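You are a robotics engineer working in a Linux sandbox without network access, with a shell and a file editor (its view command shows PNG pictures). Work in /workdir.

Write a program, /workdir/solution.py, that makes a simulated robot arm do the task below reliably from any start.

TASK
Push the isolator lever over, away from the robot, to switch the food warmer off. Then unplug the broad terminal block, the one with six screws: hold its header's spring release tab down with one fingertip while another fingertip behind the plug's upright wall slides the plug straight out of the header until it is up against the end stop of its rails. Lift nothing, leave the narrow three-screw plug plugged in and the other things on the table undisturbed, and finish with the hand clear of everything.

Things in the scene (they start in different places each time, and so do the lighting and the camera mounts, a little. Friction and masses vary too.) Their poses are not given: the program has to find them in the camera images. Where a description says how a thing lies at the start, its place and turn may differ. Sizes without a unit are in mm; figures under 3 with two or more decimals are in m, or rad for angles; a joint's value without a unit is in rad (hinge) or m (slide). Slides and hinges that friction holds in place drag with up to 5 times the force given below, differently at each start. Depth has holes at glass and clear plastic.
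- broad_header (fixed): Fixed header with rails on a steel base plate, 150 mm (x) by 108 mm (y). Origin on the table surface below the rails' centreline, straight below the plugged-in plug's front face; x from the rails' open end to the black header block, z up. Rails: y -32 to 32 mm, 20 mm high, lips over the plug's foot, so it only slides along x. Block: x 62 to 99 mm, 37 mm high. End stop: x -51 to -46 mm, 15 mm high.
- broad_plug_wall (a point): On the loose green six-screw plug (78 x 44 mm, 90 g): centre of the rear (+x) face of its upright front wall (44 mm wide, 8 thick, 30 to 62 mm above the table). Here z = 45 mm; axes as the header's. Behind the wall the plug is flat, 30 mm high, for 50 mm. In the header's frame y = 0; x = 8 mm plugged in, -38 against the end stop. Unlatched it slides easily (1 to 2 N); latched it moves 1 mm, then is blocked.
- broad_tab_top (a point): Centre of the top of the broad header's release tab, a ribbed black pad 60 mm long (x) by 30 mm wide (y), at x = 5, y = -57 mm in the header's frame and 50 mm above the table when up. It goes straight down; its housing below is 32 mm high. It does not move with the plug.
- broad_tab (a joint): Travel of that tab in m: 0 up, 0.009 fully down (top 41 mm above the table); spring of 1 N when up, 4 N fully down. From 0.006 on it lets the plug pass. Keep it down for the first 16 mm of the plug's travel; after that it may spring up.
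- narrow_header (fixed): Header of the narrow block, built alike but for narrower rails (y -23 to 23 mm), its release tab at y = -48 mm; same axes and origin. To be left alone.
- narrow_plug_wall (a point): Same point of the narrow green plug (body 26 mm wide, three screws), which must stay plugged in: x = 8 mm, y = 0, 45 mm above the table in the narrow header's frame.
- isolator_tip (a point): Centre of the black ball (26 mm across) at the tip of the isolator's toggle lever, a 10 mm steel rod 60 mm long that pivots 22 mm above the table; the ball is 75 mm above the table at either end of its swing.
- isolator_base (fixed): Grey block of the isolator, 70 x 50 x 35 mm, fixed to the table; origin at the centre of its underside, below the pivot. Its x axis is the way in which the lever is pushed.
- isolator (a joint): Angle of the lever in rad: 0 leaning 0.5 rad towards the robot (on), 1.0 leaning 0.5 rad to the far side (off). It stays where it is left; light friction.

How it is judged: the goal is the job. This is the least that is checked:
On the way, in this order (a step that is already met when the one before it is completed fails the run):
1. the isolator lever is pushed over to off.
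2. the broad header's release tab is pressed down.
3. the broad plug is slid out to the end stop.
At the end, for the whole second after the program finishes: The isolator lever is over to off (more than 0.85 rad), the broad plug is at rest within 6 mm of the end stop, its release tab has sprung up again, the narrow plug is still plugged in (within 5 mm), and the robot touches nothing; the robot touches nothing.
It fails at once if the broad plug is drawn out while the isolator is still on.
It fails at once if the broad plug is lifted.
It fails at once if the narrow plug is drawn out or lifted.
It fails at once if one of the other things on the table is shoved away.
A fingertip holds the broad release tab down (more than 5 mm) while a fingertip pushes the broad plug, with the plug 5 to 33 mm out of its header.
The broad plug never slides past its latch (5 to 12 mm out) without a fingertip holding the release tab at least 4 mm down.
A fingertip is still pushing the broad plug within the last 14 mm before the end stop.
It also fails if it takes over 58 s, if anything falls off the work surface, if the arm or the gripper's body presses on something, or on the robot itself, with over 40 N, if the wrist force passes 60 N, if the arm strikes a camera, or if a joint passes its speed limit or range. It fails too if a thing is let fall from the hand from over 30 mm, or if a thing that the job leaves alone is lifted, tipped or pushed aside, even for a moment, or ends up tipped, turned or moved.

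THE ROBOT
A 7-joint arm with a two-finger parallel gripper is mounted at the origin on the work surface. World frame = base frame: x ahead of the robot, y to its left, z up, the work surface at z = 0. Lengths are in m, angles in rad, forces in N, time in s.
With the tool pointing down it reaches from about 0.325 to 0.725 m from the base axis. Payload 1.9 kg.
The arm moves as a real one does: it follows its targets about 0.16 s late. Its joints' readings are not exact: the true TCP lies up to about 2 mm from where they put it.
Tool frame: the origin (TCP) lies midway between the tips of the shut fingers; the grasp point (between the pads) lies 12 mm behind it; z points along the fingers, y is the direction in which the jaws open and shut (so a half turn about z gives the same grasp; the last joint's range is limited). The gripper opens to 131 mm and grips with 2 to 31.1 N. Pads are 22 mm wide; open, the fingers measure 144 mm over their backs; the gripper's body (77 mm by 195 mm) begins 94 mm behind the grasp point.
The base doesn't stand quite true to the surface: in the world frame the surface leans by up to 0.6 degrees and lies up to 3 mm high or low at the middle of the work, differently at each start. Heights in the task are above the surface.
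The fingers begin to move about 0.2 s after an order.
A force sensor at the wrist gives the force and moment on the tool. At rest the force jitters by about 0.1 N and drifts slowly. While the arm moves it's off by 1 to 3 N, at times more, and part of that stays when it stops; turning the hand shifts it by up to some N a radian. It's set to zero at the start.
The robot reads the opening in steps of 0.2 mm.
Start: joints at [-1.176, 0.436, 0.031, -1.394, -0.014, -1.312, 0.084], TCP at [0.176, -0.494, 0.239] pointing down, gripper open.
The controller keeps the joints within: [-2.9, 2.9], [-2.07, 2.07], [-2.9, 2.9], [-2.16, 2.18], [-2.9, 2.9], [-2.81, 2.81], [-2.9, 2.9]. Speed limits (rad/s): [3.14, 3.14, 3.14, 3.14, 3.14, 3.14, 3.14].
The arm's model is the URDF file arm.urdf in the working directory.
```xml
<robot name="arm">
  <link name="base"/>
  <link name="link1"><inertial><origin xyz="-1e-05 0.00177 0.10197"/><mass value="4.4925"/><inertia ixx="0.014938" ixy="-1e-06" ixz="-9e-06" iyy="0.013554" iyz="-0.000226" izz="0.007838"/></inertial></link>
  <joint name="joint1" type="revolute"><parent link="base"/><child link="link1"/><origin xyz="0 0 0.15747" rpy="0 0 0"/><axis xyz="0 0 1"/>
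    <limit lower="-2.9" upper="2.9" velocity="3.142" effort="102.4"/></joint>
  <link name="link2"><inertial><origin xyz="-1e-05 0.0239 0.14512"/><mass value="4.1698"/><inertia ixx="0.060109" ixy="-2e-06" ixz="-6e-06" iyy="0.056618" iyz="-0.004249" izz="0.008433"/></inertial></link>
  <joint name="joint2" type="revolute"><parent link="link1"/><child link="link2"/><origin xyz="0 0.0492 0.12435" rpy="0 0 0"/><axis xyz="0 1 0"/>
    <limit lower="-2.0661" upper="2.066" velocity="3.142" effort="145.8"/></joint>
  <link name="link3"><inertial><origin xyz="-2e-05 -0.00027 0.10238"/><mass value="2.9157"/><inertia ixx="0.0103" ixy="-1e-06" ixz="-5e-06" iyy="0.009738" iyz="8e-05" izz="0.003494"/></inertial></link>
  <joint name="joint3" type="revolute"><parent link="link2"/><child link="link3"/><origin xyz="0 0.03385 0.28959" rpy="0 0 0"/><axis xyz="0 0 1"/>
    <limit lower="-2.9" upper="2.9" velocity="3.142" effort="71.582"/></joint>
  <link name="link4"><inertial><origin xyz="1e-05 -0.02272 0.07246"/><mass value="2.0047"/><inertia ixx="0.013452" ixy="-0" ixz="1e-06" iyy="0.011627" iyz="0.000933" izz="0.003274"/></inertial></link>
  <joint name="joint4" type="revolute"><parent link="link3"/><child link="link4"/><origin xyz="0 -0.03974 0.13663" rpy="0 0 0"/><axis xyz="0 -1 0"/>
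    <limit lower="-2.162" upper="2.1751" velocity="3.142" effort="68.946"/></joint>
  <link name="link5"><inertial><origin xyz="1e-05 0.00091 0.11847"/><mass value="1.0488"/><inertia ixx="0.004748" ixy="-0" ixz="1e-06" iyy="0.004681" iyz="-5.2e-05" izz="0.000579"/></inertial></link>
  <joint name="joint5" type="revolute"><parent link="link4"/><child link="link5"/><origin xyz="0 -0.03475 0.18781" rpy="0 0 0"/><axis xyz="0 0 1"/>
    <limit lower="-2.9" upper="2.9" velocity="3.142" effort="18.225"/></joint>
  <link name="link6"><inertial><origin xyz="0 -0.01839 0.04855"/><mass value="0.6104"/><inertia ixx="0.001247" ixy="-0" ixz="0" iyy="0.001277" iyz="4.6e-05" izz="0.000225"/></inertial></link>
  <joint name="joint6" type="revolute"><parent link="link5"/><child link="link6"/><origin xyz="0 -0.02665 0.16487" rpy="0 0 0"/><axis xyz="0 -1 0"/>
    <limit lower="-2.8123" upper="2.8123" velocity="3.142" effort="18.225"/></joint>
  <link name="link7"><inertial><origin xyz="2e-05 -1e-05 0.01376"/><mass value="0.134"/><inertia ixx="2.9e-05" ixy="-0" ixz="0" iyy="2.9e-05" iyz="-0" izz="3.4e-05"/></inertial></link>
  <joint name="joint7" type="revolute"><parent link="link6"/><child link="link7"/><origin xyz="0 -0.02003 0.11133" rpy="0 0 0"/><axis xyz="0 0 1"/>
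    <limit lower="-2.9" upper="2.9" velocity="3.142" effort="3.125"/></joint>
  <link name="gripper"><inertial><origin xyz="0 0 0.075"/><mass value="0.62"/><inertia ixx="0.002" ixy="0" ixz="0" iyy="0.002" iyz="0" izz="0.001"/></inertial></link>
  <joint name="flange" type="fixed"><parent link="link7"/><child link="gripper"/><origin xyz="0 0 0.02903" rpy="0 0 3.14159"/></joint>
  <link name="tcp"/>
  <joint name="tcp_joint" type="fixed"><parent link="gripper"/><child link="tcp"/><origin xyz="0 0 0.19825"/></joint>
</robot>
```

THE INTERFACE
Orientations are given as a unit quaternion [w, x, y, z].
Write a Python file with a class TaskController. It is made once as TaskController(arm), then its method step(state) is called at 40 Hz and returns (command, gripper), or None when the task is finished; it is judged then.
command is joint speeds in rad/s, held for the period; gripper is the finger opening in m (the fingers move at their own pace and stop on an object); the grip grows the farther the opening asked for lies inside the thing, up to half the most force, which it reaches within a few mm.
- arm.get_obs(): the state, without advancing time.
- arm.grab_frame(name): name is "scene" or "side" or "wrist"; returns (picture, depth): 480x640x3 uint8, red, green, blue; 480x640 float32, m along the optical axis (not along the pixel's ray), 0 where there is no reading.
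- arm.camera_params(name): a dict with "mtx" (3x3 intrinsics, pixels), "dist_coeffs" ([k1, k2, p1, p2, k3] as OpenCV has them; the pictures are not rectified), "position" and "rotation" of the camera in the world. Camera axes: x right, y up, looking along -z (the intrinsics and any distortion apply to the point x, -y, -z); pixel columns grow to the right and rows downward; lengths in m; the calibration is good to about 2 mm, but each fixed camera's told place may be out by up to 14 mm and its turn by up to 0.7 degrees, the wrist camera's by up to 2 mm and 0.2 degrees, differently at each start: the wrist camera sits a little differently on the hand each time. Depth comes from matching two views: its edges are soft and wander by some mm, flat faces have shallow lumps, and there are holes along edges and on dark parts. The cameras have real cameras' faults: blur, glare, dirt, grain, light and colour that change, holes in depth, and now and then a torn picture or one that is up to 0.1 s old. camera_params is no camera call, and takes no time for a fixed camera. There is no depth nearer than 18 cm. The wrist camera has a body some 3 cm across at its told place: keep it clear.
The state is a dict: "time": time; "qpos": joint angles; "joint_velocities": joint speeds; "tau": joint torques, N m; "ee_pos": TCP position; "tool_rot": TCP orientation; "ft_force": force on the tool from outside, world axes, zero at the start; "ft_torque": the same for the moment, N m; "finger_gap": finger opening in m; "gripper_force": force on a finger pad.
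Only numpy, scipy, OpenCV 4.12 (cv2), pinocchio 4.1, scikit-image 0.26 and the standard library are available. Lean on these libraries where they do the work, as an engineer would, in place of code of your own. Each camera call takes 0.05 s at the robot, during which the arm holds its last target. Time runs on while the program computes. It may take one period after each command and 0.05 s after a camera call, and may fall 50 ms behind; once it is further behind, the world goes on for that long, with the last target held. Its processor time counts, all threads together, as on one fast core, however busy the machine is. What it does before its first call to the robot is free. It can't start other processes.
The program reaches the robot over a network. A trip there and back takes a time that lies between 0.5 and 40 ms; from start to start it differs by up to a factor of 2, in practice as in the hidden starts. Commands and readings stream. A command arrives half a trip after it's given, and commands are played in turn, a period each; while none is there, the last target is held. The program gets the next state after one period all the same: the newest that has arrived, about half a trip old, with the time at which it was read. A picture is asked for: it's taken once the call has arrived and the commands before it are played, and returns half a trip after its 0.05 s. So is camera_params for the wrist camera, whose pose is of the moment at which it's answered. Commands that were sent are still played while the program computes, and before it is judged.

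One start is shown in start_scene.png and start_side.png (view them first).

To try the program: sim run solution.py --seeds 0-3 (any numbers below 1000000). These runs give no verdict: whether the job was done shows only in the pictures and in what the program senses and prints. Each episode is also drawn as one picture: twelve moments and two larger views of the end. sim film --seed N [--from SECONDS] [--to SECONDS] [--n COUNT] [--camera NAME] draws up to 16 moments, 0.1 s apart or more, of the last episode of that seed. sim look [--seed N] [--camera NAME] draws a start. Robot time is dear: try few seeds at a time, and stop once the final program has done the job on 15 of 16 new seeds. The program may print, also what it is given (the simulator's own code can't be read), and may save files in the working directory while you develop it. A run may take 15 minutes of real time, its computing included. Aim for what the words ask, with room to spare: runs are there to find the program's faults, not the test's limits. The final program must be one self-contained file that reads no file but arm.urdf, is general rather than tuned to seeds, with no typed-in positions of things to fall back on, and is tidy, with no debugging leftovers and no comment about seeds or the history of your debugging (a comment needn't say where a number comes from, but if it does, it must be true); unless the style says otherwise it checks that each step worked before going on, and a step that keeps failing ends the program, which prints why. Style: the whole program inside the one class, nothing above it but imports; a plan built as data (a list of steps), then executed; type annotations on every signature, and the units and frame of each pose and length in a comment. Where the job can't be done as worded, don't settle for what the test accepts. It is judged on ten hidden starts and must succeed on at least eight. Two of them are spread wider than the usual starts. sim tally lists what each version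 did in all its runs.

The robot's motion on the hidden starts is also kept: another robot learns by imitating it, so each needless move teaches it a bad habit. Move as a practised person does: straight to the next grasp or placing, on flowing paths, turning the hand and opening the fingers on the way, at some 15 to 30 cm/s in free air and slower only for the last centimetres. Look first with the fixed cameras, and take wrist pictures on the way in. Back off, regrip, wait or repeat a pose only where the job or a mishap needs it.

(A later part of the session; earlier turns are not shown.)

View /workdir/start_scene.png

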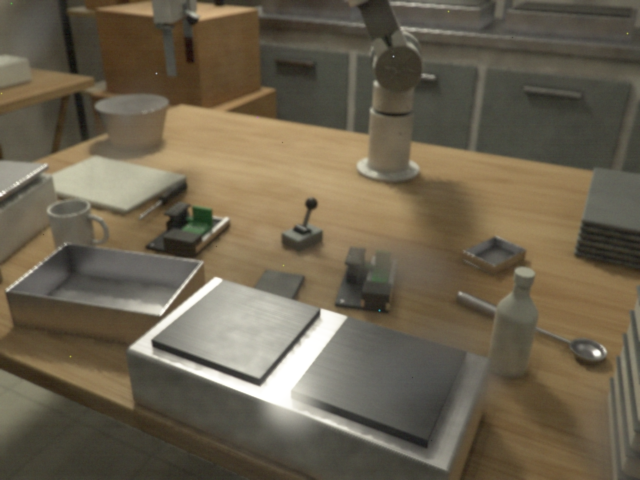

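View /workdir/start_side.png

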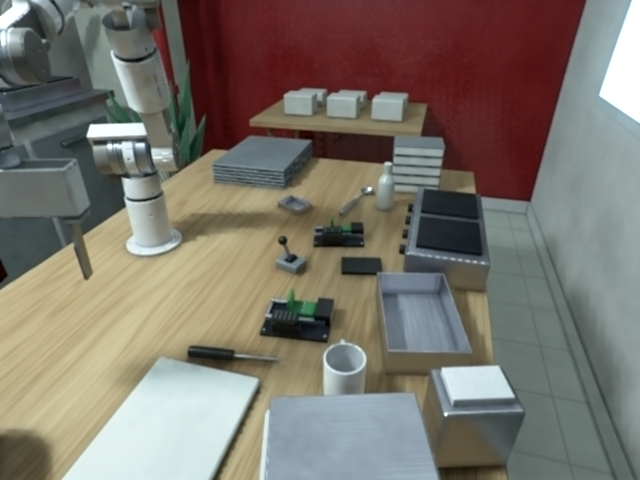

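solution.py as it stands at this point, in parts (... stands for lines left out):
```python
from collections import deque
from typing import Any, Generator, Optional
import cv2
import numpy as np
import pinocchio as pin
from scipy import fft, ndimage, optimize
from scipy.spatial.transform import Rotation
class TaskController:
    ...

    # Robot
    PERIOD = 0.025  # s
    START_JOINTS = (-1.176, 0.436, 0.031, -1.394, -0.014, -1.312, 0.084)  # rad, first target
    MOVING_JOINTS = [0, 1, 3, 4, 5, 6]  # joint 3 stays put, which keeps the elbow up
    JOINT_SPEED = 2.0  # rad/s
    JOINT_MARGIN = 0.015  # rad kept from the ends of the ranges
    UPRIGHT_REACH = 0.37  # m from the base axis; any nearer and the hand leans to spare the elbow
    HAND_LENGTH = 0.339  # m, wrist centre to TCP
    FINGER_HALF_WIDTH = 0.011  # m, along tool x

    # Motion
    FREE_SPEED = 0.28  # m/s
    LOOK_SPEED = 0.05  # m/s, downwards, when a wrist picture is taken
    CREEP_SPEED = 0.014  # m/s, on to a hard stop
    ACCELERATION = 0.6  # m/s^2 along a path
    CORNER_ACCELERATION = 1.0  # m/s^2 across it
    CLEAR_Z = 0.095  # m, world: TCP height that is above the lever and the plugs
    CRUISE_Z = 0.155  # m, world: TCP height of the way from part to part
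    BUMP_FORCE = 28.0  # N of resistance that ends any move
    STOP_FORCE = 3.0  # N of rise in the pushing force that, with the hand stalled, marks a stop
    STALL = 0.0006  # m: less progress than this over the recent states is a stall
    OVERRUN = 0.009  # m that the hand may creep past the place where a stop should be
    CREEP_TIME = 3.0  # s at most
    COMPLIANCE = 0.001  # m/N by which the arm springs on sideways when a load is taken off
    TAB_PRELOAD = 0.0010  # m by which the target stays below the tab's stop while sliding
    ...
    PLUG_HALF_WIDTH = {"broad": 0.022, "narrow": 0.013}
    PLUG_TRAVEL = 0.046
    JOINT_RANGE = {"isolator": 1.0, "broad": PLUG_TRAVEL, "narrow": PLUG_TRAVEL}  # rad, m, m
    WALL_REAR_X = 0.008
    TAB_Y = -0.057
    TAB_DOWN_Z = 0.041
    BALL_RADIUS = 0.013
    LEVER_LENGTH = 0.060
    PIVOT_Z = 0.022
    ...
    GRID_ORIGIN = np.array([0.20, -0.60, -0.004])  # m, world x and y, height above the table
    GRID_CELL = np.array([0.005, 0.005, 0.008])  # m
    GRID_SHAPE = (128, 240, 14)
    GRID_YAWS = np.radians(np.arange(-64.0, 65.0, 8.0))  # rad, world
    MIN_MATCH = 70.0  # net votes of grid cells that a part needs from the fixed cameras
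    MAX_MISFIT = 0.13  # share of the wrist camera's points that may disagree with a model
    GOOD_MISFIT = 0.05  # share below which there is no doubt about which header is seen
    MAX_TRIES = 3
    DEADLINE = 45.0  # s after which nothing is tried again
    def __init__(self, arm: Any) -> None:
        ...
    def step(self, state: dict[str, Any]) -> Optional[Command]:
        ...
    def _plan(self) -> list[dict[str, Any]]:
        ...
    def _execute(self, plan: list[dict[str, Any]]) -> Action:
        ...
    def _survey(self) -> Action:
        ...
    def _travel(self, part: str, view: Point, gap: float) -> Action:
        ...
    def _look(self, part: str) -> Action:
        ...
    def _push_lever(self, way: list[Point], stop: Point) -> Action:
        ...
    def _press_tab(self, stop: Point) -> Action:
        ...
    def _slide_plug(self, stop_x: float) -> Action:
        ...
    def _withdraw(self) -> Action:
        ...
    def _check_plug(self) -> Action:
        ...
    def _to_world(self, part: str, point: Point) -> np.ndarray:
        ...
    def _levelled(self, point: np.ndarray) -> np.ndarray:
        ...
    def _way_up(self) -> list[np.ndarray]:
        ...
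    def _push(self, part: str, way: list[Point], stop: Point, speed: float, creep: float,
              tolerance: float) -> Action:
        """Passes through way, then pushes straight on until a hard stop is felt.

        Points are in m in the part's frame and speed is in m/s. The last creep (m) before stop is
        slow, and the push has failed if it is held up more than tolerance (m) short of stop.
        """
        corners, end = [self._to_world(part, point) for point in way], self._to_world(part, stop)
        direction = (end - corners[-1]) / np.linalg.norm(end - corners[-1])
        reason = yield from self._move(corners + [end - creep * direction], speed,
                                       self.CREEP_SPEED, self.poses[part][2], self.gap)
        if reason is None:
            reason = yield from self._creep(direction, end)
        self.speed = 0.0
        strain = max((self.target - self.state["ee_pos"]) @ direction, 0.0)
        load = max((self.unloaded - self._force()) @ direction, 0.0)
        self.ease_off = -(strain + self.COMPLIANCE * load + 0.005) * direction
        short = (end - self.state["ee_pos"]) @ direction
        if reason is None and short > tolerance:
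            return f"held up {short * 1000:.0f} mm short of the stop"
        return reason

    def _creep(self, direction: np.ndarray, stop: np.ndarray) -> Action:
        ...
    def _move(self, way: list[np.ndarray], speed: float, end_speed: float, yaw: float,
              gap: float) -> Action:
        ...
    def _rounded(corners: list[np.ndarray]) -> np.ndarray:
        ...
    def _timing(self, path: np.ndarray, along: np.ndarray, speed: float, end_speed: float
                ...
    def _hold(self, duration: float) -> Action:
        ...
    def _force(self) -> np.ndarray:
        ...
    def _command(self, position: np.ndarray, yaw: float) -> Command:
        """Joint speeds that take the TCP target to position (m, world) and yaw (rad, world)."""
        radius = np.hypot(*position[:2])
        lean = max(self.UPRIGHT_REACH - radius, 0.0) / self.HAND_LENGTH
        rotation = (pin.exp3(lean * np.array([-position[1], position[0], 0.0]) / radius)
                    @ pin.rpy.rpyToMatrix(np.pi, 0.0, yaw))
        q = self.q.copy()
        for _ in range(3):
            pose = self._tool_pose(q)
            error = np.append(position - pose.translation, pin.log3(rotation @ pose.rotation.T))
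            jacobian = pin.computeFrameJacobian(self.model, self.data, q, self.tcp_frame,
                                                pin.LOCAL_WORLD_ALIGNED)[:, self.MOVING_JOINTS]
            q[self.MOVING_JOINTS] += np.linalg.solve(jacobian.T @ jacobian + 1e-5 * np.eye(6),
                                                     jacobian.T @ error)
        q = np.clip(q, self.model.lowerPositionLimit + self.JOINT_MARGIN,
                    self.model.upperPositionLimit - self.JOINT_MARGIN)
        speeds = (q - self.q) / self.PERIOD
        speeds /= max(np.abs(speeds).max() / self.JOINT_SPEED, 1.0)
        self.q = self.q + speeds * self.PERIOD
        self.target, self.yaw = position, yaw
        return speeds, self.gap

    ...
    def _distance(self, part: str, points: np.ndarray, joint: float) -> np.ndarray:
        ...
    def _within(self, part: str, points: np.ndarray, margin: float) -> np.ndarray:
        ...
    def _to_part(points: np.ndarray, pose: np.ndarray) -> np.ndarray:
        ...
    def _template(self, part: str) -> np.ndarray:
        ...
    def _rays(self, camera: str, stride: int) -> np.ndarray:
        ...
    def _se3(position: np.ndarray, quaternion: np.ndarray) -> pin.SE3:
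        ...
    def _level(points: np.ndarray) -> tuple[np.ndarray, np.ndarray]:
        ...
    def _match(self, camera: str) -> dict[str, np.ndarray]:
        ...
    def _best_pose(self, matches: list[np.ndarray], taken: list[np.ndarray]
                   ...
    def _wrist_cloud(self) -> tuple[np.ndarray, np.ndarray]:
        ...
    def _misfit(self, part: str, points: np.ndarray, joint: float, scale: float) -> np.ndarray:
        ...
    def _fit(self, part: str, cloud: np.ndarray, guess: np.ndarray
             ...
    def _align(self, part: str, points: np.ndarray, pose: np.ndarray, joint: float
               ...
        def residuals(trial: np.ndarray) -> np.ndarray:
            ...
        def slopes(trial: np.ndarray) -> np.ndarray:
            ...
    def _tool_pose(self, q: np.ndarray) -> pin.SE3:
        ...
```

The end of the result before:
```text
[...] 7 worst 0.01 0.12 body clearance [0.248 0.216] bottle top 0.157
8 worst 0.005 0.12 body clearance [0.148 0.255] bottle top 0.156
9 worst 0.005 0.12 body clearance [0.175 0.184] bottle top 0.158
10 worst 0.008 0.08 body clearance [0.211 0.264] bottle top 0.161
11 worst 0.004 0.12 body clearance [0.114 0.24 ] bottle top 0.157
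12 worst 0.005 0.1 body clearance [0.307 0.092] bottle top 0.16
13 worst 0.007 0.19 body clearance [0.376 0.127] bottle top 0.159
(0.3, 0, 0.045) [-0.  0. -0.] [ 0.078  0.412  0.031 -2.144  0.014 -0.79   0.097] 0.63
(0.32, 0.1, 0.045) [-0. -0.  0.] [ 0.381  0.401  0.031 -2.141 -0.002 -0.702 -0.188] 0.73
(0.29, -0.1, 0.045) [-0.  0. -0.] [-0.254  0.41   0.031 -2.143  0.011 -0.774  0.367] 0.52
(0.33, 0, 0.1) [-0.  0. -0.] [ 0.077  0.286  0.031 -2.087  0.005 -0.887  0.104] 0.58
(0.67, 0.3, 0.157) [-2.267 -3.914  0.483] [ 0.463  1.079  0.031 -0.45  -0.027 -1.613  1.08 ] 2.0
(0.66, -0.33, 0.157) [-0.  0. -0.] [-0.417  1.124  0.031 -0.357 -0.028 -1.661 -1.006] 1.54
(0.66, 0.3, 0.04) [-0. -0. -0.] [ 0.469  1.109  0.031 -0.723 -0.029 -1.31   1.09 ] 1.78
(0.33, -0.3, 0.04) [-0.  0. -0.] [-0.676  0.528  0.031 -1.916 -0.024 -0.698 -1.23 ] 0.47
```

```bash
cd /workdir; python - <<'E'
s=open('solution.py').read()
def rep(a,b):
    global s
    assert s.count(a)==1,a
    s=s.replace(a,b)
rep("        lean = max(self.UPRIGHT_REACH - radius, 0.0) / self.HAND_LENGTH\n","""        farthest = np.sqrt(self.STRETCH ** 2 - (position[2] + self.HAND_LENGTH - self.SHOULDER_Z) ** 2)
        lean = (np.clip(radius, self.NEAREST, farthest) - radius) / self.HAND_LENGTH
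""".replace("""        farthest = np.sqrt(self.STRETCH ** 2 - (position[2] + self.HAND_LENGTH - self.SHOULDER_Z) ** 2)
""","""        wrist_rise = position[2] + self.HAND_LENGTH - self.SHOULDER_Z
        farthest = np.sqrt(self.STRETCH ** 2 - wrist_rise ** 2)
"""))
rep("    UPRIGHT_REACH = 0.37  # m from the base axis; any nearer and the hand leans to spare the elbow\n","""    NEAREST = 0.37  # m from the base axis; any nearer and the hand leans to spare the elbow
    STRETCH = 0.745  # m from shoulder to wrist; any further and the hand leans the other way
    SHOULDER_Z = 0.282  # m, world
""")
open('solution.py','w').write(s)
E
OMP_NUM_THREADS=1 python t5.py | tail -8
cat solution.py devtail.txt > fault.py; cat >> fault.py <<'E'
_C=TaskController
class TaskController(_C):
    n1=0;n2=0
    def _push_lever(s,way,stop):
        s.n1+=1
        if s.n1==1: way=[(x,.03,z) for x,y,z in way];stop=(stop[0],.03,stop[2])
        return (yield from super()._push_lever(way,stop))
    def _slide_plug(s,stop_x):
        s.n2+=1;s.TAB_PRELOAD=-.007 if s.n2==1 else .001
        return (yield from super()._slide_plug(stop_x))
E
sim run fault.py --seeds 13
```

```text
(0.3, 0, 0.045) [-0.  0. -0.] [ 0.078  0.412  0.031 -2.144  0.014 -0.79   0.097] 0.63
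(0.32, 0.1, 0.045) [-0. -0.  0.] [ 0.381  0.401  0.031 -2.141 -0.002 -0.702 -0.188] 0.73
(0.29, -0.1, 0.045) [-0.  0. -0.] [-0.254  0.41   0.031 -2.143  0.011 -0.774  0.367] 0.52
(0.33, 0, 0.1) [-0.  0. -0.] [ 0.077  0.286  0.031 -2.087  0.005 -0.887  0.104] 0.58
(0.67, 0.3, 0.157) [0. 0. 0.] [ 0.466  1.     0.031 -0.615 -0.03  -1.466  1.084] 1.88
(0.66, -0.33, 0.157) [-0.  0. -0.] [-0.419  1.     0.031 -0.616 -0.031 -1.455 -1.001] 0.87
(0.66, 0.3, 0.04) [-0. -0. -0.] [ 0.469  1.109  0.031 -0.723 -0.029 -1.31   1.09 ] 1.78
(0.33, -0.3, 0.04) [-0.  0. -0.] [-0.676  0.528  0.031 -1.916 -0.024 -0.698 -1.23 ] 0.47
seed 13: ran (20.31 s, 0.14 s of it while the program computed)
  peaks (forces smoothed over 0.04 s; joint_speed as a share of its limit): {'wrist_N': 42.53, 'joint_speed': 0.26}
  printed:
    t=2.50 isolator [ 0.4522 -0.0598  0.1911] d [ 9.7  0.2 -5.1] j 0.084 mis 0.020 tz 2.5 [-0.1   0.13] cpu 0.032
    t=5.05 push the lever over no stop was felt past 9.3 Fmax 2.3 ease 7 
    Step 'push the lever over' failed: no stop was felt.
    t=6.40 isolator [ 0.4519 -0.0597  0.1927] d [-0.2  0.1  0.1] j 0.086 mis 0.020 tz 2.4 [-0.1   0.12] cpu 0.031
    t=8.57 push the lever over None past 1.8 Fmax 7.9 ease 18 
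    t=10.38 broad [ 0.4194 -0.2611 -0.1579] d [-0.  -3.9 -1. ] j 0.000 mis 0.024 tz 1.7 [-0.11  0.06] cpu 0.037
    t=11.75 press the tab None past 2.5 Fmax 10.7 ease 19 
    t=12.85 slide the plug out the hand bumped into something past -41.9 Fmax 43.6 ease 67 tab rise 9.1
    Step 'slide the plug out' failed: the hand bumped into something.
    t=14.40 broad [ 0.4194 -0.2608 -0.1573] d [-0.1  0.3  0. ] j 0.002 mis 0.024 tz 1.8 [-0.11  0.06] cpu 0.034
    t=15.78 press the tab None past 2.6 Fmax 10.9 ease 20 
    t=17.73 slide the plug out None past 0.6 Fmax 14.9 ease 23 tab rise 0.6
    withdraw Fz min -0.9
    t=18.95 broad [ 0.4198 -0.2607 -0.1559] d [0.4 0.1 0.1] j 0.046 mis 0.022 tz 1.9 [-0.1   0.05] cpu 0.044
    Done: the isolator is off and the broad plug is at its end stop.
    5b8de1
seed 13 drawn, picture: /workdir/pics/film_27_13.png
1 run
```

```bash
cd /workdir; python - <<'E'
s=open('solution.py').read()
a="        load = max((self.unloaded - self._force()) @ direction, 0.0)\n"
assert a in s
s=s.replace(a,"        load = np.clip((self.unloaded - self._force()) @ direction, 0.0, self.BUMP_FORCE / 2)\n")
open('solution.py','w').write(s)
E
cat solution.py; awk 'length>100' solution.py
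```

```text
from collections import deque
from typing import Any, Generator, Optional

import cv2
import numpy as np
import pinocchio as pin
from scipy import fft, ndimage, optimize
from scipy.spatial.transform import Rotation


class TaskController:
    """Switches the isolator off, then unlatches the broad plug and slides it to its end stop.

    The parts are found by matching solid models to depth pictures: roughly with the fixed
    cameras, finely with the wrist camera on the way in. Each push ends on a stop that is felt.

    Units are m, rad, N and s. "World" is the robot's base frame. A part's pose is (x, y, yaw) in
    the world, standing on the table; a "part frame" is the one the task describes, z above the
    table. The hand points down with its x along the part's x, so the jaws lie along the part's y.
    """

    Point = tuple[float, float, float]  # m, in a part's frame
    Command = tuple[np.ndarray, float]  # joint speeds in rad/s, finger opening in m
    Action = Generator[Command, None, Optional[str]]  # returns why it failed, or None

    # Robot
    PERIOD = 0.025  # s
    START_JOINTS = (-1.176, 0.436, 0.031, -1.394, -0.014, -1.312, 0.084)  # rad, first target
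    MOVING_JOINTS = [0, 1, 3, 4, 5, 6]  # joint 3 stays put, which keeps the elbow up
    JOINT_SPEED = 2.0  # rad/s
    JOINT_MARGIN = 0.015  # rad kept from the ends of the ranges
    NEAREST = 0.37  # m from the base axis; any nearer and the hand leans to spare the elbow
    STRETCH = 0.745  # m from shoulder to wrist; any further and the hand leans the other way
    SHOULDER_Z = 0.282  # m, world
    HAND_LENGTH = 0.339  # m, wrist centre to TCP
    FINGER_HALF_WIDTH = 0.011  # m, along tool x

    # Motion
    FREE_SPEED = 0.28  # m/s
    LOOK_SPEED = 0.05  # m/s, downwards, when a wrist picture is taken
    CREEP_SPEED = 0.014  # m/s, on to a hard stop
    ACCELERATION = 0.6  # m/s^2 along a path
    CORNER_ACCELERATION = 1.0  # m/s^2 across it
    CLEAR_Z = 0.095  # m, world: TCP height that is above the lever and the plugs
    CRUISE_Z = 0.155  # m, world: TCP height of the way from part to part
    BUMP_FORCE = 28.0  # N of resistance that ends any move
    STOP_FORCE = 3.0  # N of rise in the pushing force that, with the hand stalled, marks a stop
    STALL = 0.0006  # m: less progress than this over the recent states is a stall
    OVERRUN = 0.009  # m that the hand may creep past the place where a stop should be
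    CREEP_TIME = 3.0  # s at most
    COMPLIANCE = 0.001  # m/N by which the arm springs on sideways when a load is taken off
    TAB_PRELOAD = 0.0010  # m by which the target stays below the tab's stop while sliding

    # Parts (m, part frames)
    PLUG_HALF_WIDTH = {"broad": 0.022, "narrow": 0.013}
    PLUG_TRAVEL = 0.046
    JOINT_RANGE = {"isolator": 1.0, "broad": PLUG_TRAVEL, "narrow": PLUG_TRAVEL}  # rad, m, m
    WALL_REAR_X = 0.008
    TAB_Y = -0.057
    TAB_DOWN_Z = 0.041
    BALL_RADIUS = 0.013
    LEVER_LENGTH = 0.060
    PIVOT_Z = 0.022

    # Search grid of the fixed cameras: the table ahead of the robot, as far as the arm reaches
    GRID_ORIGIN = np.array([0.20, -0.60, -0.004])  # m, world x and y, height above the table
    GRID_CELL = np.array([0.005, 0.005, 0.008])  # m
    GRID_SHAPE = (128, 240, 14)
    GRID_YAWS = np.radians(np.arange(-64.0, 65.0, 8.0))  # rad, world

    MIN_MATCH = 70.0  # net votes of grid cells that a part needs from the fixed cameras
    MAX_MISFIT = 0.13  # share of the wrist camera's points that may disagree with a model
    GOOD_MISFIT = 0.05  # share below which there is no doubt about which header is seen
    MAX_TRIES = 3
    DEADLINE = 45.0  # s after which nothing is tried again

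    def __init__(self, arm: Any) -> None:
        self.arm = arm
        self.model = pin.buildModelFromUrdf("arm.urdf")
        self.data = self.model.createData()
        self.tcp_frame = self.model.getFrameId("tcp")
        self.templates = {part: self._template(part) for part in ("isolator", "broad", "narrow")}
        self.rays: dict[str, np.ndarray] = {}  # per camera: pixel rays of unit depth, camera frame
        self.wrist_mount = pin.SE3.Identity()  # wrist camera in the tool frame, m
        self.poses: dict[str, np.ndarray] = {}  # per part: x, y (m), yaw (rad), world
        self.joints = {"isolator": 0.0, "broad": 0.0, "narrow": 0.0}  # lever in rad, plugs m out
        self.table = np.zeros(3)  # world z of the table = table . (x, y, 1), m

        self.state: dict[str, Any] = {}
        self.recent: deque[dict[str, Any]] = deque(maxlen=6)  # the latest states, oldest first
        self.q = np.array(self.START_JOINTS)  # joint target, rad
        start = self._tool_pose(self.q)
        self.target = start.translation.copy()  # TCP target, m, world
        self.yaw = float(np.arctan2(start.rotation[1, 0], start.rotation[0, 0]))  # rad, world
        self.speed = 0.0  # m/s of the TCP target along its path
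        self.gap = 0.131  # finger opening asked for, m
        self.unloaded = np.zeros(3)  # wrist force read in free air, N, world
        self.ease_off = np.zeros(3)  # shift that lets go of what was pushed last, m, world
        self.program = self._execute(self._plan())

    def step(self, state: dict[str, Any]) -> Optional[Command]:
        self.state = state
        self.recent.append(state)
        return next(self.program, None)

    # ------------------------------------------------------------------ plan

    def _plan(self) -> list[dict[str, Any]]:
        """The job as steps. Points are TCP positions in m in the frame of the step's part.

        "do" is the action, "args" its arguments, and "retry" the step to resume from if it fails.
        """
        ball_x = self.LEVER_LENGTH * np.sin(0.5)  # m, either side of the pivot
        ball_off = ball_x - self.BALL_RADIUS - self.FINGER_HALF_WIDTH  # TCP x with the lever off
        ball_on = ball_off - 2 * ball_x  # TCP x at first touch
        ball_in = ball_on - 0.021  # TCP x of the way down
        # The fingers scoop upwards as the ball rises: a level push would jam on the rubber's grip.
        scoop = [(ball_in, 0.0, 0.040), (ball_on - 0.004, 0.0, 0.050), (-0.014, 0.0, 0.073)]
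        wall_in = self.WALL_REAR_X + self.FINGER_HALF_WIDTH + 0.006  # TCP x of the way down
        wall_out = self.WALL_REAR_X + self.FINGER_HALF_WIDTH - self.PLUG_TRAVEL  # TCP x, plug out
        mid_y = self.TAB_Y / 2  # TCP y: one finger over the tab, the other over the plug
        span = -self.TAB_Y - 0.006  # finger opening that goes with it
        return [
            {"name": "survey", "do": self._survey, "args": {}, "retry": "survey"},
            {"name": "go to the isolator", "do": self._travel, "retry": "survey",
             "args": {"part": "isolator", "view": (ball_in, 0.0, 0.105), "gap": 0.006}},
            {"name": "look at the isolator", "do": self._look, "retry": "survey",
             "args": {"part": "isolator"}},
            {"name": "push the lever over", "do": self._push_lever, "retry": "go to the isolator",
             "args": {"way": scoop, "stop": (ball_off, 0.0, 0.068)}},
            {"name": "go to the broad header", "do": self._travel, "retry": "survey",
             "args": {"part": "broad", "view": (wall_in, mid_y, 0.095), "gap": span}},
            {"name": "look at the broad header", "do": self._look,
             "retry": "go to the broad header", "args": {"part": "broad"}},
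            {"name": "press the tab", "do": self._press_tab, "retry": "go to the broad header",
             "args": {"stop": (wall_in, mid_y, self.TAB_DOWN_Z)}},
            {"name": "slide the plug out", "do": self._slide_plug,
             "retry": "go to the broad header", "args": {"stop_x": wall_out}},
            {"name": "withdraw", "do": self._withdraw, "retry": "withdraw", "args": {}},
            {"name": "check the plug", "do": self._check_plug,
             "retry": "go to the broad header", "args": {}},
        ]

    def _execute(self, plan: list[dict[str, Any]]) -> Action:
        """Runs the steps in turn, going back after a failure, and gives up on repeated ones."""
        names = [step["name"] for step in plan]
        failures = dict.fromkeys(names, 0)
        index = 0
        while index < len(plan):
            step = plan[index]
            reason = yield from step["do"](**step["args"])
            if reason is None:
                index += 1
                continue
            failures[step["name"]] += 1
            print(f"Step '{step['name']}' failed: {reason}.")
            if failures[step["name"]] >= self.MAX_TRIES or self.state["time"] > self.DEADLINE:
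                print("Giving up: the job is not done.")
                yield from self._withdraw()
                return reason
            index = names.index(step["retry"])
        print("Done: the isolator is off and the broad plug is at its end stop.")
        return None

    # ------------------------------------------------------------------ actions

    def _survey(self) -> Action:
        """Finds the isolator and the two headers with the fixed cameras."""
        if self.target[2] < self.CRUISE_Z:
            yield from self._withdraw()
        matches = [self._match(camera) for camera in ("scene", "side")]
        if "wrist" not in self.rays:
            self._rays("wrist", 3)
            params, state = self.arm.camera_params("wrist"), self.arm.get_obs()
            self.wrist_mount = self._se3(state["ee_pos"], state["tool_rot"]).actInv(
                self._se3(params["position"], params["rotation"]))
        by_part = {part: [match[part] for match in matches] for part in self.templates}

        # Either model fits either header to a degree, so the two are named as a pair.
        first, first_as_broad = self._best_pose(by_part["broad"], [])
        second, second_as_narrow = self._best_pose(by_part["narrow"], [first])
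        second_as_broad = self._best_pose(by_part["broad"], [first])[1]
        first_as_narrow = self._best_pose(by_part["narrow"], [second])[1]
        if first_as_broad + second_as_narrow < second_as_broad + first_as_narrow:
            first, second = second, first
        isolator, isolator_score = self._best_pose(by_part["isolator"], [first, second])
        if first_as_broad < self.MIN_MATCH or isolator_score < self.MIN_MATCH:
            return "the fixed cameras do not show the isolator and the broad header"
        self.poses = {"broad": first, "narrow": second, "isolator": isolator}
        return None

    def _travel(self, part: str, view: Point, gap: float) -> Action:
        """Arcs over and comes down to view (m, part frame), setting yaw and opening (m)."""
        goal = self._to_world(part, view)
        way = self._way_up() + [goal + (0.0, 0.0, 0.062), goal]
        return (yield from self._move(way, self.FREE_SPEED, self.LOOK_SPEED,
                                      self.poses[part][2], gap))

    def _look(self, part: str) -> Action:
        """Refines the part's pose and joint from a wrist picture, taking another if it is poor."""
        self.unloaded = self._force()
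        for _ in range(self.MAX_TRIES):
            cloud, plane = self._wrist_cloud()
            pose, joint, misfit = self._fit(part, cloud, self.poses[part])
            if (part == "broad" and misfit > self.GOOD_MISFIT
                    and self._fit("narrow", cloud, pose)[2] < min(misfit / 2, self.MAX_MISFIT)):
                self.poses["broad"], self.poses["narrow"] = self.poses["narrow"], pose
                return "this is the narrow header"
            if misfit < self.MAX_MISFIT:
                shift = pose[:2] - self.poses[part][:2]
                if part == "isolator":  # the fixed cameras are out alike for the other parts
                    self.poses["broad"][:2] += shift
                    self.poses["narrow"][:2] += shift
                # A picture that is late on the way down shows the table too low.
                plane[2] += max((self.table - plane) @ (pose[0], pose[1], 1.0) - 0.004, 0.0)
                self.poses[part], self.joints[part], self.table = pose, joint, plane
                return None
            yield from self._hold(0.1)
        return f"the wrist picture does not match the {part} model (misfit {misfit:.2f})"

    def _push_lever(self, way: list[Point], stop: Point) -> Action:
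        """Pushes the ball along way until the lever ends at stop (m, isolator frame)."""
        if self.joints["isolator"] > 0.93:
            return None
        reason = yield from self._push("isolator", way, stop, speed=0.10, creep=0.001,
                                       tolerance=0.004)
        if reason is None:
            self.joints["isolator"] = 1.0
        return reason

    def _press_tab(self, stop: Point) -> Action:
        """Lowers the fingers until the tab bottoms at stop (m, header frame)."""
        return (yield from self._push("broad", [(stop[0], stop[1], 0.070)], stop, speed=0.09,
                                      creep=0.003, tolerance=0.010))

    def _slide_plug(self, stop_x: float) -> Action:
        """Draws the hand along the rails, tab held down, until the plug stops at stop_x (m)."""
        x, y, z = self._to_part(self._levelled(self.state["ee_pos"]), self.poses["broad"])
        z -= self.TAB_PRELOAD
        reason = yield from self._push("broad", [(x - 0.002, y, z), (x - 0.006, y, z)],
                                       (stop_x, y, z), speed=0.05, creep=0.001, tolerance=0.005)
        if reason is None:
            self.joints["broad"] = self.PLUG_TRAVEL
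        return reason

    def _withdraw(self) -> Action:
        """Lets go and rises clear of everything."""
        way = self._way_up()
        if way:
            yield from self._move(way, self.FREE_SPEED, 0.0, self.yaw, self.gap)
        yield from self._hold(0.2)
        return None

    def _check_plug(self) -> Action:
        """Confirms from above that the plug lies at the end stop."""
        reason = yield from self._look("broad")
        if reason is None and self.joints["broad"] < self.PLUG_TRAVEL - 0.0045:
            return f"the plug is only {self.joints['broad'] * 1000:.0f} mm out"
        return reason

    # ------------------------------------------------------------------ motion

    def _to_world(self, part: str, point: Point) -> np.ndarray:
        """World position (m) of a point (m) in the part's frame."""
        x, y, yaw = self.poses[part]
        world = pin.rpy.rpyToMatrix(0.0, 0.0, yaw) @ point + (x, y, 0.0)
        world[2] += self.table @ (world[0], world[1], 1.0)
        return world

    def _levelled(self, point: np.ndarray) -> np.ndarray:
        """A world point (m) with its z taken from the table."""
        return point - (0.0, 0.0, self.table @ (point[0], point[1], 1.0))

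    def _way_up(self) -> list[np.ndarray]:
        """Waypoints (m, world) that ease off whatever was pushed and rise to cruising height."""
        if self.target[2] > self.CRUISE_Z - 0.005:
            return []
< truncated lines 278-358 >
...teps = np.maximum(np.diff(along), 1e-12)
        bends = np.linalg.norm(np.diff(np.diff(path, axis=0) / steps[:, None], axis=0), axis=1)
        curvature = np.pad(2 * bends / (steps[1:] + steps[:-1]), 1) + 1e-9
        squared = np.minimum(speed ** 2, self.CORNER_ACCELERATION / curvature)
        squared[0], squared[-1] = self.speed ** 2, end_speed ** 2
        gain = 2 * self.ACCELERATION * along
        squared = np.minimum.accumulate(squared - gain) + gain
        squared = np.minimum.accumulate((squared + gain)[::-1])[::-1] - gain
        speeds = np.sqrt(np.maximum(squared, 1e-8))
        return np.append(0.0, np.cumsum(2 * steps / (speeds[1:] + speeds[:-1])))

    def _hold(self, duration: float) -> Action:
        """Keeps still for duration (s)."""
        self.speed = 0.0
        for _ in range(round(duration / self.PERIOD)):
            yield np.zeros(7), self.gap
        return None

    def _force(self) -> np.ndarray:
        """Wrist force (N, world), averaged over the last few readings."""
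        return np.mean([state["ft_force"] for state in list(self.recent)[-2:]], axis=0)

    def _command(self, position: np.ndarray, yaw: float) -> Command:
        """Joint speeds that take the TCP target to position (m, world) and yaw (rad, world)."""
        radius = np.hypot(*position[:2])
        wrist_rise = position[2] + self.HAND_LENGTH - self.SHOULDER_Z
        farthest = np.sqrt(self.STRETCH ** 2 - wrist_rise ** 2)
        lean = (np.clip(radius, self.NEAREST, farthest) - radius) / self.HAND_LENGTH
        rotation = (pin.exp3(lean * np.array([-position[1], position[0], 0.0]) / radius)
                    @ pin.rpy.rpyToMatrix(np.pi, 0.0, yaw))
        q = self.q.copy()
        for _ in range(3):
            pose = self._tool_pose(q)
            error = np.append(position - pose.translation, pin.log3(rotation @ pose.rotation.T))
            jacobian = pin.computeFrameJacobian(self.model, self.data, q, self.tcp_frame,
                                                pin.LOCAL_WORLD_ALIGNED)[:, self.MOVING_JOINTS]
            q[self.MOVING_JOINTS] += np.linalg.solve(jacobian.T @ jacobian + 1e-5 * np.eye(6),
                                                     jacobian.T @ error)
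        q = np.clip(q, self.model.lowerPositionLimit + self.JOINT_MARGIN,
                    self.model.upperPositionLimit - self.JOINT_MARGIN)
        speeds = (q - self.q) / self.PERIOD
        speeds /= max(np.abs(speeds).max() / self.JOINT_SPEED, 1.0)
        self.q = self.q + speeds * self.PERIOD
        self.target, self.yaw = position, yaw
        return speeds, self.gap

    # ------------------------------------------------------------------ part models

    def _distance(self, part: str, points: np.ndarray, joint: float) -> np.ndarray:
        """Signed distance (m) of points (m, part frame) from the part and the table under it."""
        x, y, z = (np.asarray(points[..., axis], np.float32) * 1000 for axis in range(3))
        if part == "isolator":
            blocks = [(-35, 35, -25, 25, 25)]
        else:
            half, out = self.PLUG_HALF_WIDTH[part] * 1000, joint * 1000
            blocks = [(-51, 99, -half - 54, half + 10, 8),  # base plate
                      (-51, 62, half, half + 10, 20),  # rails
                      (-51, 62, -half - 10, -half, 20),
                      (-51, -46, -half, half, 15),  # end stop
                      (62, 99, -half - 10, half + 10, 37),  # header block
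                      (-25, 35, -half - 50, -half - 20, 50),  # release tab
                      (-out, 58 - out, -half, half, 30),  # plug body
                      (58 - out, 78 - out, 3 - half, half - 3, 27),  # plug tongue
                      (-3 - out, 5 - out, -half - 18, -half, 29),  # plug's latch arm
                      (-out, 8 - out, -half, half, 62)]  # plug wall
        distance = z
        for x0, x1, y0, y1, top in blocks:  # mm, part frame, each solid down to the table
            dx, dy, dz = np.maximum(x0 - x, x - x1), np.maximum(y0 - y, y - y1), z - top
            outside = np.sqrt(np.maximum(dx, 0) ** 2 + np.maximum(dy, 0) ** 2
                              + np.maximum(dz, 0) ** 2)
            inside = np.minimum(np.maximum(np.maximum(dx, dy), dz), 0)
            distance = np.minimum(distance, outside + inside)
        distance = distance / 1000
        if part == "isolator":
            axis = np.array([np.sin(joint - 0.5), 0.0, np.cos(joint - 0.5)])
            arm = points - (0.0, 0.0, self.PIVOT_Z)
            along = np.clip(arm @ axis, 0.0, self.LEVER_LENGTH)
            rod = np.linalg.norm(arm - along[..., None] * axis, axis=-1) - 0.005
            ball = np.linalg.norm(arm - self.LEVER_LENGTH * axis, axis=-1) - self.BALL_RADIUS
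            hub = np.maximum(np.hypot(arm[..., 0], arm[..., 2]) - 0.013, abs(arm[..., 1]) - 0.015)
            distance = np.minimum.reduce([distance, hub, rod, ball])
        return distance

    def _within(self, part: str, points: np.ndarray, margin: float) -> np.ndarray:
        """Which points (m, part frame) lie over the part's outline, grown by margin (m)."""
        if part == "isolator":
            low, high = (-0.042, -0.025), (0.042, 0.025)
        else:
            half = self.PLUG_HALF_WIDTH[part]
            low, high = (-0.051, -half - 0.054), (0.099, half + 0.010)
        x, y = points[..., 0], points[..., 1]
        return ((x > low[0] - margin) & (x < high[0] + margin)
                & (y > low[1] - margin) & (y < high[1] + margin))

    @staticmethod
    def _to_part(points: np.ndarray, pose: np.ndarray) -> np.ndarray:
        """Points (m: world x, y and height above the table) in the frame of a part at pose."""
        c, s = np.cos(pose[2]), np.sin(pose[2])
        return (points - (pose[0], pose[1], 0.0)) @ np.array([[c, -s, 0], [s, c, 0], [0, 0, 1]])

    def _template(self, part: str) -> np.ndarray:
        """Spectra, by yaw and layer, of what an occupied grid cell says for or against the part."""
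        rows, columns, layers = self.GRID_SHAPE
        near = np.arange(-28, 29)  # cells about the part's origin
        cells = np.stack(np.meshgrid(near, near, np.arange(layers), indexing="ij"), axis=-1)
        centres = cells * self.GRID_CELL + (0.0, 0.0, self.GRID_ORIGIN[2] + self.GRID_CELL[2] / 2)
        spectra = []
        for yaw in self.GRID_YAWS:
            points = self._to_part(centres, np.array([0.0, 0.0, yaw]))
            vote = 2 * np.exp(-(self._distance(part, points, 0.0) / 0.007) ** 2) - 1
            vote = np.where(points[..., 2] > 0.02, vote, np.minimum(vote, 0))
            kernel = np.zeros(self.GRID_SHAPE, np.float32)
            kernel[np.ix_(near % rows, near % columns)] = vote * self._within(part, points, 0.015)
            spectra.append(np.conj(fft.rfft2(np.moveaxis(kernel, 2, 0))))
        return np.array(spectra)

    # ------------------------------------------------------------------ perception

    def _rays(self, camera: str, stride: int) -> np.ndarray:
        """Rays of unit depth (camera frame) through every stride-th pixel."""
        if camera not in self.rays:
            params = self.arm.camera_params(camera)
            v, u = np.mgrid[0:480:stride, 0:640:stride].astype(np.float32)
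            flat = cv2.undistortPoints(np.dstack([u, v]).reshape(-1, 1, 2), params["mtx"],
                                       params["dist_coeffs"]).reshape(*u.shape, 2)
            self.rays[camera] = np.dstack([flat[..., 0], -flat[..., 1], -np.ones_like(u)])
        return self.rays[camera]

    @staticmethod
    def _se3(position: np.ndarray, quaternion: np.ndarray) -> pin.SE3:
        """Pose from a position (m) and a quaternion (w, x, y, z)."""
        return pin.SE3(Rotation.from_quat(quaternion, scalar_first=True).as_matrix(),
                       np.asarray(position, float))

    @staticmethod
    def _level(points: np.ndarray) -> tuple[np.ndarray, np.ndarray]:
        """Fits the table to points (m, world); returns them with z above it, and its plane."""
        low = points[np.abs(points[:, 2]) < 0.05]
        if len(low) < 1000:
            return points[:0], np.zeros(3)
        low = low[::1 + len(low) // 4000]
        basis = np.column_stack([low[:, :2], np.ones(len(low))])
        plane = np.array([0.0, 0.0, np.percentile(low[:, 2], 30)])
        for band in (0.012, 0.008, 0.005, 0.004, 0.003):  # m
            on = np.abs(low[:, 2] - basis @ plane) < band
            plane = np.linalg.lstsq(basis[on], low[on, 2], rcond=None)[0]
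        levelled = points.copy()
        levelled[:, 2] -= points[:, :2] @ plane[:2] + plane[2]
        return levelled, plane

    def _match(self, camera: str) -> dict[str, np.ndarray]:
        """Per part, how well a fixed camera's depth agrees with it at each yaw and grid cell."""
        params = self.arm.camera_params(camera)
        pose = self._se3(params["position"], params["rotation"])
        depth = self.arm.grab_frame(camera)[1]
        seen = depth > 0
        points = (self._rays(camera, 1)[seen] * depth[seen, None]) @ pose.rotation.T
        points += pose.translation
        cells = (points[:, :2] - self.GRID_ORIGIN[:2]) / self.GRID_CELL[:2]
        points = self._level(points[np.all((cells >= 0) & (cells < self.GRID_SHAPE[:2]), 1)])[0]
        cells = ((points - self.GRID_ORIGIN) / self.GRID_CELL).astype(int)
        cells = np.clip(cells, 0, np.array(self.GRID_SHAPE) - 1)
        occupied = np.zeros(self.GRID_SHAPE, np.float32)
        occupied[tuple(cells.T)] = 1
        spectrum = fft.rfft2(np.moveaxis(occupied, 2, 0))
        return {part: fft.irfft2(np.einsum("alxy,lxy->axy", template, spectrum))
                for part, template in self.templates.items()}

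    def _best_pose(self, matches: list[np.ndarray], taken: list[np.ndarray]
                   ) -> tuple[np.ndarray, float]:
        """Best pose (m, rad, world) and score over the cameras, away from the taken poses."""
        slack = 3  # cells by which a camera's picture of the table may be shifted
        window = np.ones((2 * slack + 1,) * 2, np.uint8)
        total = sum(np.array([cv2.dilate(layer, window) for layer in match]) for match in matches)
        x, y = (self.GRID_ORIGIN[i] + (np.arange(self.GRID_SHAPE[i]) + 0.5) * self.GRID_CELL[i]
                for i in range(2))
        for pose in taken:
            total[:, np.hypot(x[:, None] - pose[0], y - pose[1]) < 0.07] = -np.inf
        turn, row, column = np.unravel_index(np.argmax(total), total.shape)
        rows = slice(max(row - slack, 0), row + slack + 1)
        columns = slice(max(column - slack, 0), column + slack + 1)
        peaks = [ndimage.maximum_position(match[turn, rows, columns]) for match in matches]
        place = np.mean([(x[rows][i], y[columns][j]) for i, j in peaks], axis=0)
        return np.append(place, self.GRID_YAWS[turn]), float(total[turn, row, column])

    def _wrist_cloud(self) -> tuple[np.ndarray, np.ndarray]:
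        """Levelled points (m) and table plane from a wrist picture, less fingers and soft edges."""
        before = self.state
        depth = self.arm.grab_frame("wrist")[1]
        after = self.arm.get_obs()
        # The picture is taken at the start of the call's 0.05 s.
        share = max(1 - 0.05 / max(after["time"] - before["time"], 0.05), 0.0)
        tool = pin.SE3.Interpolate(self._se3(before["ee_pos"], before["tool_rot"]),
                                   self._se3(after["ee_pos"], after["tool_rot"]), share)
        depth = cv2.medianBlur(depth, 3)
        jump = cv2.morphologyEx(depth, cv2.MORPH_GRADIENT, np.ones((3, 3), np.uint8))
        depth, jump = depth[::3, ::3], jump[::3, ::3]
        seen = (depth > 0) & (jump < 0.005)
        points = self._rays("wrist", 3)[seen] * depth[seen, None]
        points = points @ self.wrist_mount.rotation.T + self.wrist_mount.translation
        points = points[points[:, 2] > 0.005]
        return self._level(points @ tool.rotation.T + tool.translation)

    def _misfit(self, part: str, points: np.ndarray, joint: float, scale: float) -> np.ndarray:
        """Share (0 to 1) of points (m, part frame) further than about scale (m) from the part."""
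        return 1 - np.exp(-(self._distance(part, points, joint) / scale) ** 2).mean(axis=-1)

    def _fit(self, part: str, cloud: np.ndarray, guess: np.ndarray
             ) -> tuple[np.ndarray, float, float]:
        """Fits the part to a levelled cloud: pose (m, rad, world), joint (rad or m), misfit."""
        near = cloud[self._within(part, self._to_part(cloud, guess), 0.025)]
        raised = near[near[:, 2] > 0.012]
        if len(raised) < 150:
            return guess, self.joints[part], 1.0
        joint = self.joints[part]
        offsets = np.arange(-0.025, 0.026, 0.005)  # m
        shifts = np.stack(np.meshgrid(offsets, offsets, [0.0]), axis=-1).reshape(-1, 3)
        moved = self._to_part(raised[::1 + len(raised) // 200] - shifts[:, None], guess)
        pose = guess + shifts[np.argmin(self._misfit(part, moved, joint, 0.005))]
        near = cloud[self._within(part, self._to_part(cloud, pose), 0.010)]
        sample = near[::1 + len(near) // 1500]
        local = self._to_part(sample, pose)
        values = np.linspace(0.0, self.JOINT_RANGE[part], 13)
        joint = values[np.argmin([self._misfit(part, local, value, 0.004) for value in values])]
        pose, joint = self._align(part, near, pose, joint)
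        local = self._to_part(sample, pose)
        return pose, joint, float(self._misfit(part, local[self._within(part, local, 0.004)],
                                               joint, 0.003))

    def _align(self, part: str, points: np.ndarray, pose: np.ndarray, joint: float
               ) -> tuple[np.ndarray, float]:
        """Adjusts pose (m, rad, world) and joint (rad or m) to lay the part on the points (m)."""
        # Scattering the points a little fills the gaps left along the edges, which fix the pose.
        turns = np.arange(4500) * np.pi * (3 - np.sqrt(5))
        points = points[np.linspace(0, len(points) - 1, len(turns)).astype(int)]
        points = points + 0.0025 * np.column_stack([np.cos(turns), np.sin(turns), 0 * turns])
        scale = np.array([0.001, 0.001, 0.02, 0.02 * self.JOINT_RANGE[part]])

        def residuals(trial: np.ndarray) -> np.ndarray:
            return self._distance(part, self._to_part(points, trial[:3]), trial[3])

        def slopes(trial: np.ndarray) -> np.ndarray:
            return optimize.approx_fprime(trial, residuals, scale / 10)

        best = optimize.least_squares(residuals, np.append(pose, joint), slopes, loss="cauchy",
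                                      f_scale=0.003, x_scale=scale, ftol=1e-4, max_nfev=20).x
        return best[:3], float(best[3])

    def _tool_pose(self, q: np.ndarray) -> pin.SE3:
        """TCP pose (m, world) at joint angles q (rad)."""
        pin.forwardKinematics(self.model, self.data, q)
        return pin.updateFramePlacement(self.model, self.data, self.tcp_frame).copy()
```

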